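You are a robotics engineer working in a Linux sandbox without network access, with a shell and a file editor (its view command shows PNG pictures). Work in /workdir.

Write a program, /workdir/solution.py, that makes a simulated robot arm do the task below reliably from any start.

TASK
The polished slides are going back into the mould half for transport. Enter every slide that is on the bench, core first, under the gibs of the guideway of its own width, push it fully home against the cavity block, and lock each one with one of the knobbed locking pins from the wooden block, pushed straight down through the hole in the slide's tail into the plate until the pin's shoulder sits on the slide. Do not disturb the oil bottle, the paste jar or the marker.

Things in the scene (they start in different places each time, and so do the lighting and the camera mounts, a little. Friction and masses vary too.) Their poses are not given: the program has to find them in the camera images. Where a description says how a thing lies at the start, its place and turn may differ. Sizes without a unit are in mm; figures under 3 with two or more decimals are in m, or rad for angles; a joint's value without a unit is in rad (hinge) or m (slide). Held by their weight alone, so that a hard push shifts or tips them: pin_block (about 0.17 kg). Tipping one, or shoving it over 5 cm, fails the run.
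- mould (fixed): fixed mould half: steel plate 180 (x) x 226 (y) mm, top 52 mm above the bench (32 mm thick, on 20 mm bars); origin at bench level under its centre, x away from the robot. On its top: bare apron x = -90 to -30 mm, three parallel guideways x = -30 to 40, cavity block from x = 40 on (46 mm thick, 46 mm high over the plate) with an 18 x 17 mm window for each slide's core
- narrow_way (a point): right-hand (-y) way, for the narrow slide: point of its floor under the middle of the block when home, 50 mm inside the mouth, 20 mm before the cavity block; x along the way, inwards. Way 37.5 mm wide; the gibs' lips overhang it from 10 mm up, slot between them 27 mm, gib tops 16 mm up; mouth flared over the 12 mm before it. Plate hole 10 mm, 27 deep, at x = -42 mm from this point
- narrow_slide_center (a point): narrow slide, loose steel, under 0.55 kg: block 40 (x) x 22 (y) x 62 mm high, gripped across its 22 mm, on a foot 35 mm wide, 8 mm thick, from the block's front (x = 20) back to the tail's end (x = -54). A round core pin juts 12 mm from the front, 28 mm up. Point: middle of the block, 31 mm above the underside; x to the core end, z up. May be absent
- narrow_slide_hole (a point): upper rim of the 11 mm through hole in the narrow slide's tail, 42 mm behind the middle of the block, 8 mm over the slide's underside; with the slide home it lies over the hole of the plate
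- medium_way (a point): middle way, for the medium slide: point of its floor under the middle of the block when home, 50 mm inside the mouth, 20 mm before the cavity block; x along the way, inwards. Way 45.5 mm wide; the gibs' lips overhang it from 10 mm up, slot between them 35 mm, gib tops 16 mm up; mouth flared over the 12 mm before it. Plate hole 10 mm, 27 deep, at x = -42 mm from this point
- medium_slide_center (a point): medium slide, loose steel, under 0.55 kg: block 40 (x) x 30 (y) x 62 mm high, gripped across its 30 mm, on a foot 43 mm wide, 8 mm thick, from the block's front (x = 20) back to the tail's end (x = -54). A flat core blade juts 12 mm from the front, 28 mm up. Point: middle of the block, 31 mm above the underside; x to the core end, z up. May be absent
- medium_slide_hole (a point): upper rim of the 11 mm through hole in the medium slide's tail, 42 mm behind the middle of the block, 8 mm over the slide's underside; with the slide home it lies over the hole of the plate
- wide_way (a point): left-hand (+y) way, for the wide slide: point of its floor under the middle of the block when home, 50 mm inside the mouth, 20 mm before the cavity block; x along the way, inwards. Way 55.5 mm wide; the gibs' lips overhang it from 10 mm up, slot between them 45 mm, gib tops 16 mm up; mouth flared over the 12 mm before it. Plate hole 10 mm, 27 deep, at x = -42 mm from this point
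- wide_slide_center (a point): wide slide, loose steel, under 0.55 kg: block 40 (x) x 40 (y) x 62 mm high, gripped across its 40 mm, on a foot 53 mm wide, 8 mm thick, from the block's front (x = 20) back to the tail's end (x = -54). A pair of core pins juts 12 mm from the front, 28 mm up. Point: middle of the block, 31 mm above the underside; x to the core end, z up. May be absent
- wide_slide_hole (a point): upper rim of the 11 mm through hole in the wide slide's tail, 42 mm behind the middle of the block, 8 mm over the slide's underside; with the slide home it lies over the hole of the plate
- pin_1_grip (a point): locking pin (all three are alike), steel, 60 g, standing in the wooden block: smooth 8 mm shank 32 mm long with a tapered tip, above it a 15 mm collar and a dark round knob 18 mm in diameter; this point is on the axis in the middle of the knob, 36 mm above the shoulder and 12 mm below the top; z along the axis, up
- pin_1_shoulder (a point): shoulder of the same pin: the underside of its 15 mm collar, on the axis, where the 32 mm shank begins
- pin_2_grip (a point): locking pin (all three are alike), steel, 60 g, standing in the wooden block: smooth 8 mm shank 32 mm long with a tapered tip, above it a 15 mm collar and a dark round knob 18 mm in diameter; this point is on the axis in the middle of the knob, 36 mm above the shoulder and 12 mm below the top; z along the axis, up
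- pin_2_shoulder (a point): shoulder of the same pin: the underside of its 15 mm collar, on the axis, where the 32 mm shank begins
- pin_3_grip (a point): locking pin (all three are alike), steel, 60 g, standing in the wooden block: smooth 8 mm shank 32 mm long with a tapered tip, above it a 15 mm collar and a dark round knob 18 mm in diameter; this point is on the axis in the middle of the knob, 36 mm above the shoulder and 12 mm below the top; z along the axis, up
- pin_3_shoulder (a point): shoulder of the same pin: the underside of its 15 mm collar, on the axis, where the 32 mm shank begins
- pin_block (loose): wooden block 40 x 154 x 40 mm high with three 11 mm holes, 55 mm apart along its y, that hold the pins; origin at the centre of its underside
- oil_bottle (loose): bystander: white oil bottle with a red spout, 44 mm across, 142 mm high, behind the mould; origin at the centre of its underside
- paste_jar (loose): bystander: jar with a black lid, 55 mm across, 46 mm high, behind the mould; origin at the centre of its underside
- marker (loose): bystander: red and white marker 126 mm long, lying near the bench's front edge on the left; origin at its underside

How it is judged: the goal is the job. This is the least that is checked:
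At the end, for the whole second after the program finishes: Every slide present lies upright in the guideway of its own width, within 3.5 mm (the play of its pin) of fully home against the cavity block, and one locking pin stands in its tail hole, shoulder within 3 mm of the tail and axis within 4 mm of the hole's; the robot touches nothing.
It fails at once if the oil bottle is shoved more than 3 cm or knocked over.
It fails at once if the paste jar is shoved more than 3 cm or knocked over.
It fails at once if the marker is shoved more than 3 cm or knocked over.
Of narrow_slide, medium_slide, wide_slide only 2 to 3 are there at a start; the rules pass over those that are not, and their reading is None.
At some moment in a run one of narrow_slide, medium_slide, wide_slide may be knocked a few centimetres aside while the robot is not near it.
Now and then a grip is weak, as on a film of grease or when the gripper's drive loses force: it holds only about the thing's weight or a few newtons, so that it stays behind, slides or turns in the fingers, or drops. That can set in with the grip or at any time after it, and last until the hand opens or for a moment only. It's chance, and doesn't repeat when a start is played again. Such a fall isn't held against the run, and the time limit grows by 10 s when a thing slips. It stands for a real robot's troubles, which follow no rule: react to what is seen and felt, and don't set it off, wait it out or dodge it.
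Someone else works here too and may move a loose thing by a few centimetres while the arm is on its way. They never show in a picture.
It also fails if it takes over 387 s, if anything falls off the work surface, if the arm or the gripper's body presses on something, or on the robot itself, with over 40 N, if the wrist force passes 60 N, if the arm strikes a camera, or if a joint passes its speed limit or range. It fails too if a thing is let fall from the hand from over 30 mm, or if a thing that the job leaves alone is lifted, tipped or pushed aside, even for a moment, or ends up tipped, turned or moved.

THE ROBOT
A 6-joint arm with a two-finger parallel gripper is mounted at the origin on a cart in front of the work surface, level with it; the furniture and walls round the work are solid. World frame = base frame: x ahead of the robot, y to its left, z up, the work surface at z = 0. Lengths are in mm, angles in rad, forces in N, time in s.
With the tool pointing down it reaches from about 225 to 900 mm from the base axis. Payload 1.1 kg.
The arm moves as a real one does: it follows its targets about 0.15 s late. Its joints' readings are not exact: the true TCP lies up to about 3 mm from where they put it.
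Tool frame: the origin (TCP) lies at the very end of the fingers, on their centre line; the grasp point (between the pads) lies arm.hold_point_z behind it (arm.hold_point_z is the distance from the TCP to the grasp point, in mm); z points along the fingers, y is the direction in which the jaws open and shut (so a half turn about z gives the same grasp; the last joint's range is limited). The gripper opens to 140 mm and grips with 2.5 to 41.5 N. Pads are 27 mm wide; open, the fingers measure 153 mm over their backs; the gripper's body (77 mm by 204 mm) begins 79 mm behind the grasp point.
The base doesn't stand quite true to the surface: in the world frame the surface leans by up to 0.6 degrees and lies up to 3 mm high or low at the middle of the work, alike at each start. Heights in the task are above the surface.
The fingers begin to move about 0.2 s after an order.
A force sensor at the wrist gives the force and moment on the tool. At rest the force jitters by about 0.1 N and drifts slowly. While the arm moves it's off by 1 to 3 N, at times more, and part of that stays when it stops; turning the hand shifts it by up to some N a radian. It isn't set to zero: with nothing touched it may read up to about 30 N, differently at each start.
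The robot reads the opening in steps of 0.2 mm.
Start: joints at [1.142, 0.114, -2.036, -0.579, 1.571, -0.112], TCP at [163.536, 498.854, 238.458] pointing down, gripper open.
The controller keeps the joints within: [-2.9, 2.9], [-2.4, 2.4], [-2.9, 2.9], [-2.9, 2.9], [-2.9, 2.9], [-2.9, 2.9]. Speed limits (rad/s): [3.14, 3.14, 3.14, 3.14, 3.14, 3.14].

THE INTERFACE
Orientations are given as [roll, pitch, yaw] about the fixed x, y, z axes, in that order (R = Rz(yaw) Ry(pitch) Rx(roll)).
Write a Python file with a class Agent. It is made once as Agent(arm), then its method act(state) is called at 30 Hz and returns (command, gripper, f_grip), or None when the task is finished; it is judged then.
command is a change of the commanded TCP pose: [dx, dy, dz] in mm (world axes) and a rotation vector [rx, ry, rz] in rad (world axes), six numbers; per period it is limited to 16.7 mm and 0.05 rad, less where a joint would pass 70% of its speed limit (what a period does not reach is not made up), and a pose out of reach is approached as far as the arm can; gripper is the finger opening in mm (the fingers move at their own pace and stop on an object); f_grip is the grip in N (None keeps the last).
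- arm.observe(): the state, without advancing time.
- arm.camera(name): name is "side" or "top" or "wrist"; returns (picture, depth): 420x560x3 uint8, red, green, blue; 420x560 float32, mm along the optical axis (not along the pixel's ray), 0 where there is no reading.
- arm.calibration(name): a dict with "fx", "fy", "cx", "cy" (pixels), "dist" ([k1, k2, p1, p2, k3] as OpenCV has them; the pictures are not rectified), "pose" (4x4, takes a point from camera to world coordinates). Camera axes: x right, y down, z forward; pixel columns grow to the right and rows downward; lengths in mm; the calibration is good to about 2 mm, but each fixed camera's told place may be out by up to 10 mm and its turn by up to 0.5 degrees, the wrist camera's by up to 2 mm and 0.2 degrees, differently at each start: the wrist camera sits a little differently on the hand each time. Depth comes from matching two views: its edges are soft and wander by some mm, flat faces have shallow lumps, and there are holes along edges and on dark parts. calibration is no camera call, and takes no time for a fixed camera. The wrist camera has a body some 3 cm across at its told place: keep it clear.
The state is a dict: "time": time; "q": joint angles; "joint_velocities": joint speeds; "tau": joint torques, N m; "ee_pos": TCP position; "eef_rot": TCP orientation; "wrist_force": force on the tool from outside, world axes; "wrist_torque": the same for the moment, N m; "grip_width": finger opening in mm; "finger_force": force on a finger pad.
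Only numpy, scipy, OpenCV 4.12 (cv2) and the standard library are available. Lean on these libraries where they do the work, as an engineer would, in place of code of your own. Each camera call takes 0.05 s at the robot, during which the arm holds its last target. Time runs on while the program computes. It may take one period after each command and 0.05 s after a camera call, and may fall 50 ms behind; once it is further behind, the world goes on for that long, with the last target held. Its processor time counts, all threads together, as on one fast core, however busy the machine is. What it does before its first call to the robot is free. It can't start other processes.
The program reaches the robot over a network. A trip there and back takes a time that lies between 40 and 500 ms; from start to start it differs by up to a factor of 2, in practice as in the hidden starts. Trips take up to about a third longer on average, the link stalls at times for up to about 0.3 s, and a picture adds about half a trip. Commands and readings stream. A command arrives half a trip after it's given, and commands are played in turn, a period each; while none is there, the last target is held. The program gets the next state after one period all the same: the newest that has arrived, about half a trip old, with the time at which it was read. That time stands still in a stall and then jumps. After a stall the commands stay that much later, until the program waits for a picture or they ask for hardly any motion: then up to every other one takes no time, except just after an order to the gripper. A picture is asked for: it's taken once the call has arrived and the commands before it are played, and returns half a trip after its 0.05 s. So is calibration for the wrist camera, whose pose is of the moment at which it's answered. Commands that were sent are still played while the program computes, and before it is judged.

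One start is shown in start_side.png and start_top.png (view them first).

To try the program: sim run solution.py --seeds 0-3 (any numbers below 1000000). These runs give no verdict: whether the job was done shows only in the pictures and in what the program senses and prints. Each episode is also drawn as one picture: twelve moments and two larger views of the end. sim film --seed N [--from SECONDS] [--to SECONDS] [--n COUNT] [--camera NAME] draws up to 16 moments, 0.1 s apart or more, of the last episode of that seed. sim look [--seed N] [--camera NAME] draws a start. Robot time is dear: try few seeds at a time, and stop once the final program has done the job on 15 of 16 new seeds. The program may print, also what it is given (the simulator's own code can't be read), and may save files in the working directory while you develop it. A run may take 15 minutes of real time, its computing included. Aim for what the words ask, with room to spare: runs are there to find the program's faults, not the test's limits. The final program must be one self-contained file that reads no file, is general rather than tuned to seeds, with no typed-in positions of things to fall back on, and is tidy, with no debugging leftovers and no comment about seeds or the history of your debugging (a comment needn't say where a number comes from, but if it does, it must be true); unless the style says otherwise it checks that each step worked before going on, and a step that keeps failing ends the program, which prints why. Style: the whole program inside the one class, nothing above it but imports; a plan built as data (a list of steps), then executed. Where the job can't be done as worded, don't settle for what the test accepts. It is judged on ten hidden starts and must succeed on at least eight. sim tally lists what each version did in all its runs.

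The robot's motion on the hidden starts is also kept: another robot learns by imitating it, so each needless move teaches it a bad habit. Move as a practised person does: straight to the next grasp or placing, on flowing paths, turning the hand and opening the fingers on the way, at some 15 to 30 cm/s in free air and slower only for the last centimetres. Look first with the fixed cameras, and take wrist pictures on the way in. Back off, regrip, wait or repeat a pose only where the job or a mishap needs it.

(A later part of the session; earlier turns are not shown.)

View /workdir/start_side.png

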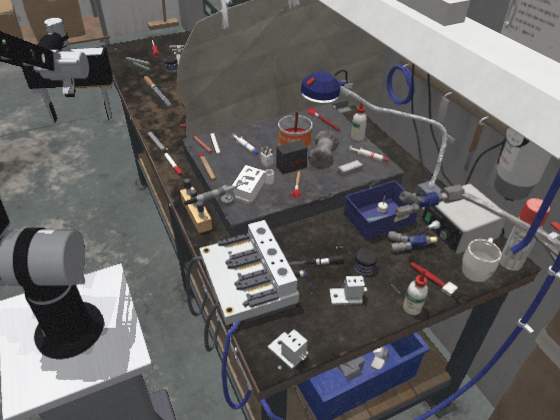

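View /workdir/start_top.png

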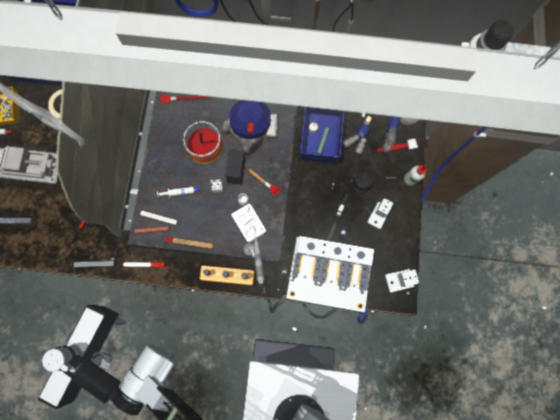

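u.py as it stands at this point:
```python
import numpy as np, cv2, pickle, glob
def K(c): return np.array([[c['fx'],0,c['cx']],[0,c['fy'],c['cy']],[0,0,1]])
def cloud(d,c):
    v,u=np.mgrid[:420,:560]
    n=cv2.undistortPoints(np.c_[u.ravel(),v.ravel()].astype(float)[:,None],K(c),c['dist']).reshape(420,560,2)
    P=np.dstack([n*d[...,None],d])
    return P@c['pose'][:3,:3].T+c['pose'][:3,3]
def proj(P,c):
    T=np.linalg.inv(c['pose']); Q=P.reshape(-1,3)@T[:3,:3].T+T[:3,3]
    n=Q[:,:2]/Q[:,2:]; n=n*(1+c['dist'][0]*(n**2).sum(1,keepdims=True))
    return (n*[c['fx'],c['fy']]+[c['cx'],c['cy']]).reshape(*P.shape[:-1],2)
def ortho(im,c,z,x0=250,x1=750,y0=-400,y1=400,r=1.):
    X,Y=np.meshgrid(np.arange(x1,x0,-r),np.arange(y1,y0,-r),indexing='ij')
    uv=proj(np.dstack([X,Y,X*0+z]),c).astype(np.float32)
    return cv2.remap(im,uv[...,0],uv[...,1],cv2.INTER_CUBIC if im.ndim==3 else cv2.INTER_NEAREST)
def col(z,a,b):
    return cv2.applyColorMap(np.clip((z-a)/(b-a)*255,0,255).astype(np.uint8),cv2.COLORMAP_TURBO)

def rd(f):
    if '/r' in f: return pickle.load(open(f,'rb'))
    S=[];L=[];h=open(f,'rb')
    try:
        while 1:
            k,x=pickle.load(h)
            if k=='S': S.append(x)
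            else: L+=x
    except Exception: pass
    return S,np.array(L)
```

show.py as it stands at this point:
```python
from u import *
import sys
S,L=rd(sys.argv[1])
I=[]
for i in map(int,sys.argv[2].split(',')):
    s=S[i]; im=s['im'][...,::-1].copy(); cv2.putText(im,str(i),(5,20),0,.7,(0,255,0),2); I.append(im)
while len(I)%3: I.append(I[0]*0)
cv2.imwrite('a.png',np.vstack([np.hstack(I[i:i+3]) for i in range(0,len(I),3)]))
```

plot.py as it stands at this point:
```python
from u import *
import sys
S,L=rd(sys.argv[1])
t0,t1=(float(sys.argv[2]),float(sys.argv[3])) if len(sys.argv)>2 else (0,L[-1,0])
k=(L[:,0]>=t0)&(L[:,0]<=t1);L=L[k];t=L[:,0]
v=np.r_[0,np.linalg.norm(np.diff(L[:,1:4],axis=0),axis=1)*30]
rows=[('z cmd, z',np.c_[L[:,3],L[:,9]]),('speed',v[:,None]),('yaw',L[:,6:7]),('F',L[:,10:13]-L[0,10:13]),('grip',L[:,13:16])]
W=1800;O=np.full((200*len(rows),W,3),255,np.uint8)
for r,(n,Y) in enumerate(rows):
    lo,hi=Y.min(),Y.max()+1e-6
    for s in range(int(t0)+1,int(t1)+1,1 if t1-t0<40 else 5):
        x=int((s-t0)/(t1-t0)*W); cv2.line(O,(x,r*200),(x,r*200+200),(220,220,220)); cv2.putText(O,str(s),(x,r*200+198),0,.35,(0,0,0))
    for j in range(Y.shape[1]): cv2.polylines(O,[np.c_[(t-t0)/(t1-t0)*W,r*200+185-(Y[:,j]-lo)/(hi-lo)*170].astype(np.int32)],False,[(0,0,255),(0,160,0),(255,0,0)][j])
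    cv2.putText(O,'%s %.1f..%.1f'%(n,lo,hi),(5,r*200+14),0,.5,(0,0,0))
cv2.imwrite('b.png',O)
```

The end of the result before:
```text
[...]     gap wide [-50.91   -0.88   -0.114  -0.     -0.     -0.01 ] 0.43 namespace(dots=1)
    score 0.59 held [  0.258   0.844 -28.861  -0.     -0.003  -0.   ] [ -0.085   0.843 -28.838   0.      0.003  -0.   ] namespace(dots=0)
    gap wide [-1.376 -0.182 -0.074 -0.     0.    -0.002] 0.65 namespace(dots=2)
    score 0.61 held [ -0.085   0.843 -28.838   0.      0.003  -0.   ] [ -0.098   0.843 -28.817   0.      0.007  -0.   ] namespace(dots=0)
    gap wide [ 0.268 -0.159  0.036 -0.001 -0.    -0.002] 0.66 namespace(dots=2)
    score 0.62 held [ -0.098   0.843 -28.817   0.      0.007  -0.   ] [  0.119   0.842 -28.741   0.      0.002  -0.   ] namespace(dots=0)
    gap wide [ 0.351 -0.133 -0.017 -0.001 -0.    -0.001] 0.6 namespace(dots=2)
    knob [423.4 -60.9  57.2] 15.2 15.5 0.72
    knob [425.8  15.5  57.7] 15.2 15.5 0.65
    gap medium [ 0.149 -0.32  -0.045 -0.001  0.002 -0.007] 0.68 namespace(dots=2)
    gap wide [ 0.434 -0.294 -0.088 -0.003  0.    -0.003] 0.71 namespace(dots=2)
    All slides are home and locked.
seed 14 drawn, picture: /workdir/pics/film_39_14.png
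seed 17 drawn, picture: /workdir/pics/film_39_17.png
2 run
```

```bash
cd /workdir; python3 - <<'E'
from u import *
np.set_printoptions(linewidth=200,suppress=True,precision=2)
S,L=rd('d/s219590631.pk'); k=(L[:,0]>44.6)&(L[:,0]<46.5); print(np.c_[L[k][:,[0,1,2,3,7,8,9]],L[k][:,10:13]-L[k][0,10:13],L[k][:,13:16]][::2])
S,L=rd('d/s219590808.pk'); k=(L[:,0]>47)&(L[:,0]<54); print(np.c_[L[k][:,[0,1,2,3,6,7,8,9]],L[k][:,10:13]-L[k][0,10:13],L[k][:,13:16]][::5])
E
python3 show.py d/s219590808.pk 11,12,15,16,17,21; python3 plot.py d/s219590928.pk 0 40
```

View /workdir/a.png

View /workdir/b.png

```text
[[ 44.61 383.3  271.07  66.82 384.12 271.14  99.49   0.     0.     0.    40.02  40.     0.  ]
 [ 44.69 383.3  271.07  66.79 383.76 271.16  90.07   0.42  -0.68  -0.01  40.02  40.     0.  ]
 [ 44.77 383.3  271.07  66.79 383.54 271.13  82.12   1.54  -1.18   0.19  40.02  40.     0.  ]
 [ 44.83 383.3  271.07  66.79 383.38 271.08  76.74   0.97  -1.91  -0.37  40.02   0.     0.  ]
 [ 44.89 383.3  271.07  66.79 383.18 270.99  71.96   0.69  -1.5   -0.65  40.02   0.     0.  ]
 [ 44.97 383.3  271.07  66.79 383.09 270.95  68.68   1.17  -1.07   0.64  40.02   0.     0.  ]
 [ 45.03 383.3  271.07  66.79 383.17 271.03  67.43   0.79  -1.41   0.57  40.02   0.     0.  ]
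 [ 45.1  383.3  271.07  66.79 383.36 271.16  67.16   0.8   -1.25   0.65  40.02   0.     0.  ]
 [ 45.17 383.3  271.07  66.79 383.52 271.27  67.23   0.81  -1.29   0.48  40.02   0.     0.  ]
 [ 45.23 383.3  271.07  66.79 383.57 271.31  67.28   0.6   -1.17   0.74  40.02   0.     0.  ]
 [ 45.3  383.3  271.07  66.79 383.55 271.31  67.26   0.85  -1.23   0.59  39.2    0.     0.  ]
 [ 45.36 383.3  271.07  66.79 383.49 271.28  67.15   1.02  -1.3    0.51  31.16   0.     0.  ]
 [ 45.42 383.3  271.07  66.79 383.43 271.25  67.04   0.6   -1.28   0.68  19.84   0.     0.  ]
 [ 45.5  383.3  271.07  66.79 383.46 271.27  67.01   0.58  -1.39   1.68  17.55   0.    15.  ]
 [ 45.57 383.3  271.07  66.83 383.47 271.27  67.01   0.75  -1.62   2.03  17.55   0.    15.  ]
 [ 45.63 383.3  271.07  67.51 383.44 271.29  66.97   0.9   -1.19   1.01  17.71   0.     6.27]
 [ 45.7  383.3  271.07  70.14 383.4  271.27  66.86   1.    -1.01   0.8   17.88   0.     1.64]
 [ 45.77 383.3  271.07  75.93 383.37 271.25  66.78   0.84  -1.1    0.97  17.88   0.     1.48]
 [ 45.83 383.3  271.07  85.16 383.36 271.24  66.75   0.94  -1.34   0.6   17.88   0.     1.47]
 [ 45.89 383.3  271.07  97.02 383.36 271.24  66.75   0.73  -1.26   0.73  17.88   0.     1.47]
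 [ 45.97 383.3  271.07 110.13 383.36 271.24  66.75   0.87  -1.2    0.66  17.88   0.     1.47]
 [ 46.03 383.3  271.06 123.46 383.33 271.22  66.76   1.41  -1.44   0.63  17.88   0.     1.47]
 [ 46.08 383.36 270.69 136.71 382.85 270.97  67.     1.18  -0.98   0.83  17.88   0.     1.47]
 [ 46.17 383.67 268.81 149.65 381.61 270.32  69.84   1.6   -0.42  -0.05  17.88   0.     1.47]
 [ 46.23 384.45 264.08 161.98 381.43 270.22  75.88   0.26  -2.09   1.54  17.88   0.     1.47]
 [ 46.29 385.8  255.83 173.57 381.71 270.36  83.43   1.37  -1.63   0.89  17.38   0.     1.17]
 [ 46.37 385.79 255.9  173.29 381.93 270.48  95.32   2.48  -0.51   0.3    3.94  38.     0.  ]
 [ 46.42 385.71 256.39 171.44 382.16 270.6  106.05   1.4   -0.06   2.22   1.15  38.     0.  ]]
[[ 47.03 395.01 157.88 170.13   0.24 411.16  60.98 153.87   0.     0.     0.    40.02  40.     0.  ]
 [ 47.2  392.32 174.5  170.18   0.26 404.71 102.15 164.75  -0.83  -0.53   1.2   40.02  40.     0.  ]
 [ 47.37 392.15 175.52 170.18   0.26 398.25 142.16 170.16  -1.78  -0.36   1.68  40.02  40.     0.  ]
 [ 47.53 392.15 175.52 170.18   0.26 393.58 167.74 170.9   -1.23   0.56   1.79  40.02  40.     0.  ]
 [ 47.7  392.66 174.92 170.51   0.26 392.52 174.12 170.59  -1.35   0.92   1.34  40.02  40.     0.  ]
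 [ 48.32 392.54 175.04 170.5    0.22 392.6  175.16 170.49  -1.25   0.42   1.4   40.02  40.     0.  ]
 [ 48.48 392.03 175.52 170.46   0.05 392.58 175.22 170.49  -0.98   0.33   1.57  40.02  40.     0.  ]
 [ 48.65 391.33 176.17 170.41  -0.19 392.52 175.33 170.48  -0.96   0.12   1.16  40.02  40.     0.  ]
 [ 48.82 390.63 176.82 170.36  -0.42 392.25 175.8  170.45  -1.65   0.4    0.31  40.02  40.     0.  ]
 [ 48.98 389.94 177.48 170.31  -0.66 391.8  176.45 170.37  -2.1    0.65   2.06  40.02  40.     0.  ]
 [ 49.15 389.24 178.14 170.26  -0.9  391.33 177.17 170.28  -2.45   0.29   1.85  40.02  40.     0.  ]
 [ 49.23 388.55 178.78 169.88  -1.13 391.12 177.53 170.25  -1.32  -1.25   1.08  40.02  40.     0.  ]
 [ 49.48 388.11 179.21 163.55  -1.28 390.44 178.43 170.39  -1.41   0.25   0.71  40.02  40.     0.  ]
 [ 49.63 388.05 179.32 148.02  -1.31 390.18 178.54 170.34  -0.67  -0.02   0.9   40.02  40.     0.  ]
 [ 49.82 388.07 179.36 130.52  -1.31 389.4  178.85 170.09  -0.53   0.63   0.89  40.02  40.     0.  ]
 [ 49.98 388.09 179.4  113.02  -1.31 389.14 179.47 168.85  -1.11   0.53   0.73  40.02  40.     0.  ]
 [ 50.15 388.11 179.44  95.52  -1.31 389.12 179.87 158.46  -0.54   0.67   2.5   40.02  40.     0.  ]
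 [ 50.32 388.12 179.48  78.35  -1.31 388.89 179.89 141.76  -1.57   0.54   2.26  40.02  40.     0.  ]
 [ 50.48 388.14 179.5   67.12  -1.31 388.89 179.91 124.2   -0.38  -0.65   1.54  40.02  40.     0.  ]
 [ 50.63 388.14 179.51  65.12  -1.31 388.95 179.97 108.42  -1.13   0.26   2.12  40.02  40.     0.  ]
 [ 50.8  388.14 179.51  65.12  -1.31 389.01 180.01  90.88  -0.73   1.35   1.71  40.02   0.     0.  ]
 [ 50.97 388.14 179.51  65.12  -1.31 388.71 179.94  74.86  -1.31   0.34   1.72  40.02   0.     0.  ]
 [ 51.14 388.14 179.51  65.12  -1.31 388.25 179.84  66.5   -0.75   0.64   1.49  40.02   0.     0.  ]
 [ 51.29 388.14 179.51  65.12  -1.31 388.45 179.91  65.74  -0.43   0.79   1.61  40.02   0.     0.  ]
 [ 51.48 388.14 179.51  65.12  -1.31 388.34 179.89  65.57  -1.69   0.1    2.2   18.04   0.     0.59]
 [ 51.64 388.14 179.51  65.34  -1.31 388.41 179.91  65.51  -1.01   0.61   3.5   17.55   0.    14.98]
 [ 51.82 388.14 179.51  74.25  -1.31 388.45 179.92  65.48  -1.36   0.47   4.67  17.55   0.    14.99]
 [ 51.98 388.14 179.51 101.82  -1.31 388.43 179.99  65.47  -1.12   0.2    5.15  17.55   0.    14.99]
 [ 52.15 388.14 179.51 135.12  -1.31 385.91 179.26  68.03   0.1    0.64  -0.14  17.55   0.    14.97]
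 [ 52.32 388.14 179.51 168.45  -1.31 385.82 179.23  88.32  -2.52   0.78   2.21  17.55   0.    14.98]
 [ 52.48 388.22 178.88 201.36  -1.3  386.79 179.52 120.26  -0.66  -0.61   0.31  17.55   0.    14.98]
 [ 52.65 390.1  164.84 224.76  -1.24 387.05 179.6  153.56  -1.98   0.17   2.08  17.55   0.    14.98]
 [ 52.82 395.03 127.94 227.95  -1.06 387.06 179.61 186.64   0.18   1.11   1.83  17.55   0.    14.98]
 [ 52.96 400.68  85.65 221.22  -0.87 387.9  174.71 211.5   -2.24   1.58   2.44  17.55   0.    14.98]
 [ 53.15 406.32  43.42 213.31  -0.67 392.82 144.49 226.89   0.41   0.07   2.34  17.55   0.    14.97]
 [ 53.32 411.96   1.19 205.39  -0.47 397.95 104.29 223.56  -0.38  -1.19   2.05  17.55   0.    14.97]
 [ 53.48 417.61 -41.03 197.48  -0.27 403.62  62.28 216.7   -3.65   2.22   0.21  17.55   0.    14.97]
 [ 53.65 422.77 -79.63 190.24  -0.09 409.35  20.13 208.85  -0.91  -1.25   2.32  17.55   0.    14.97]
 [ 53.8  425.1  -97.14 186.96  -0.   414.14 -17.75 201.37   1.3    2.77   0.02  17.55   0.    14.97]
 [ 53.98 425.27 -98.41 186.72   0.   419.38 -62.05 192.22   0.35   1.52   2.69  17.55   0.    14.97]]
```

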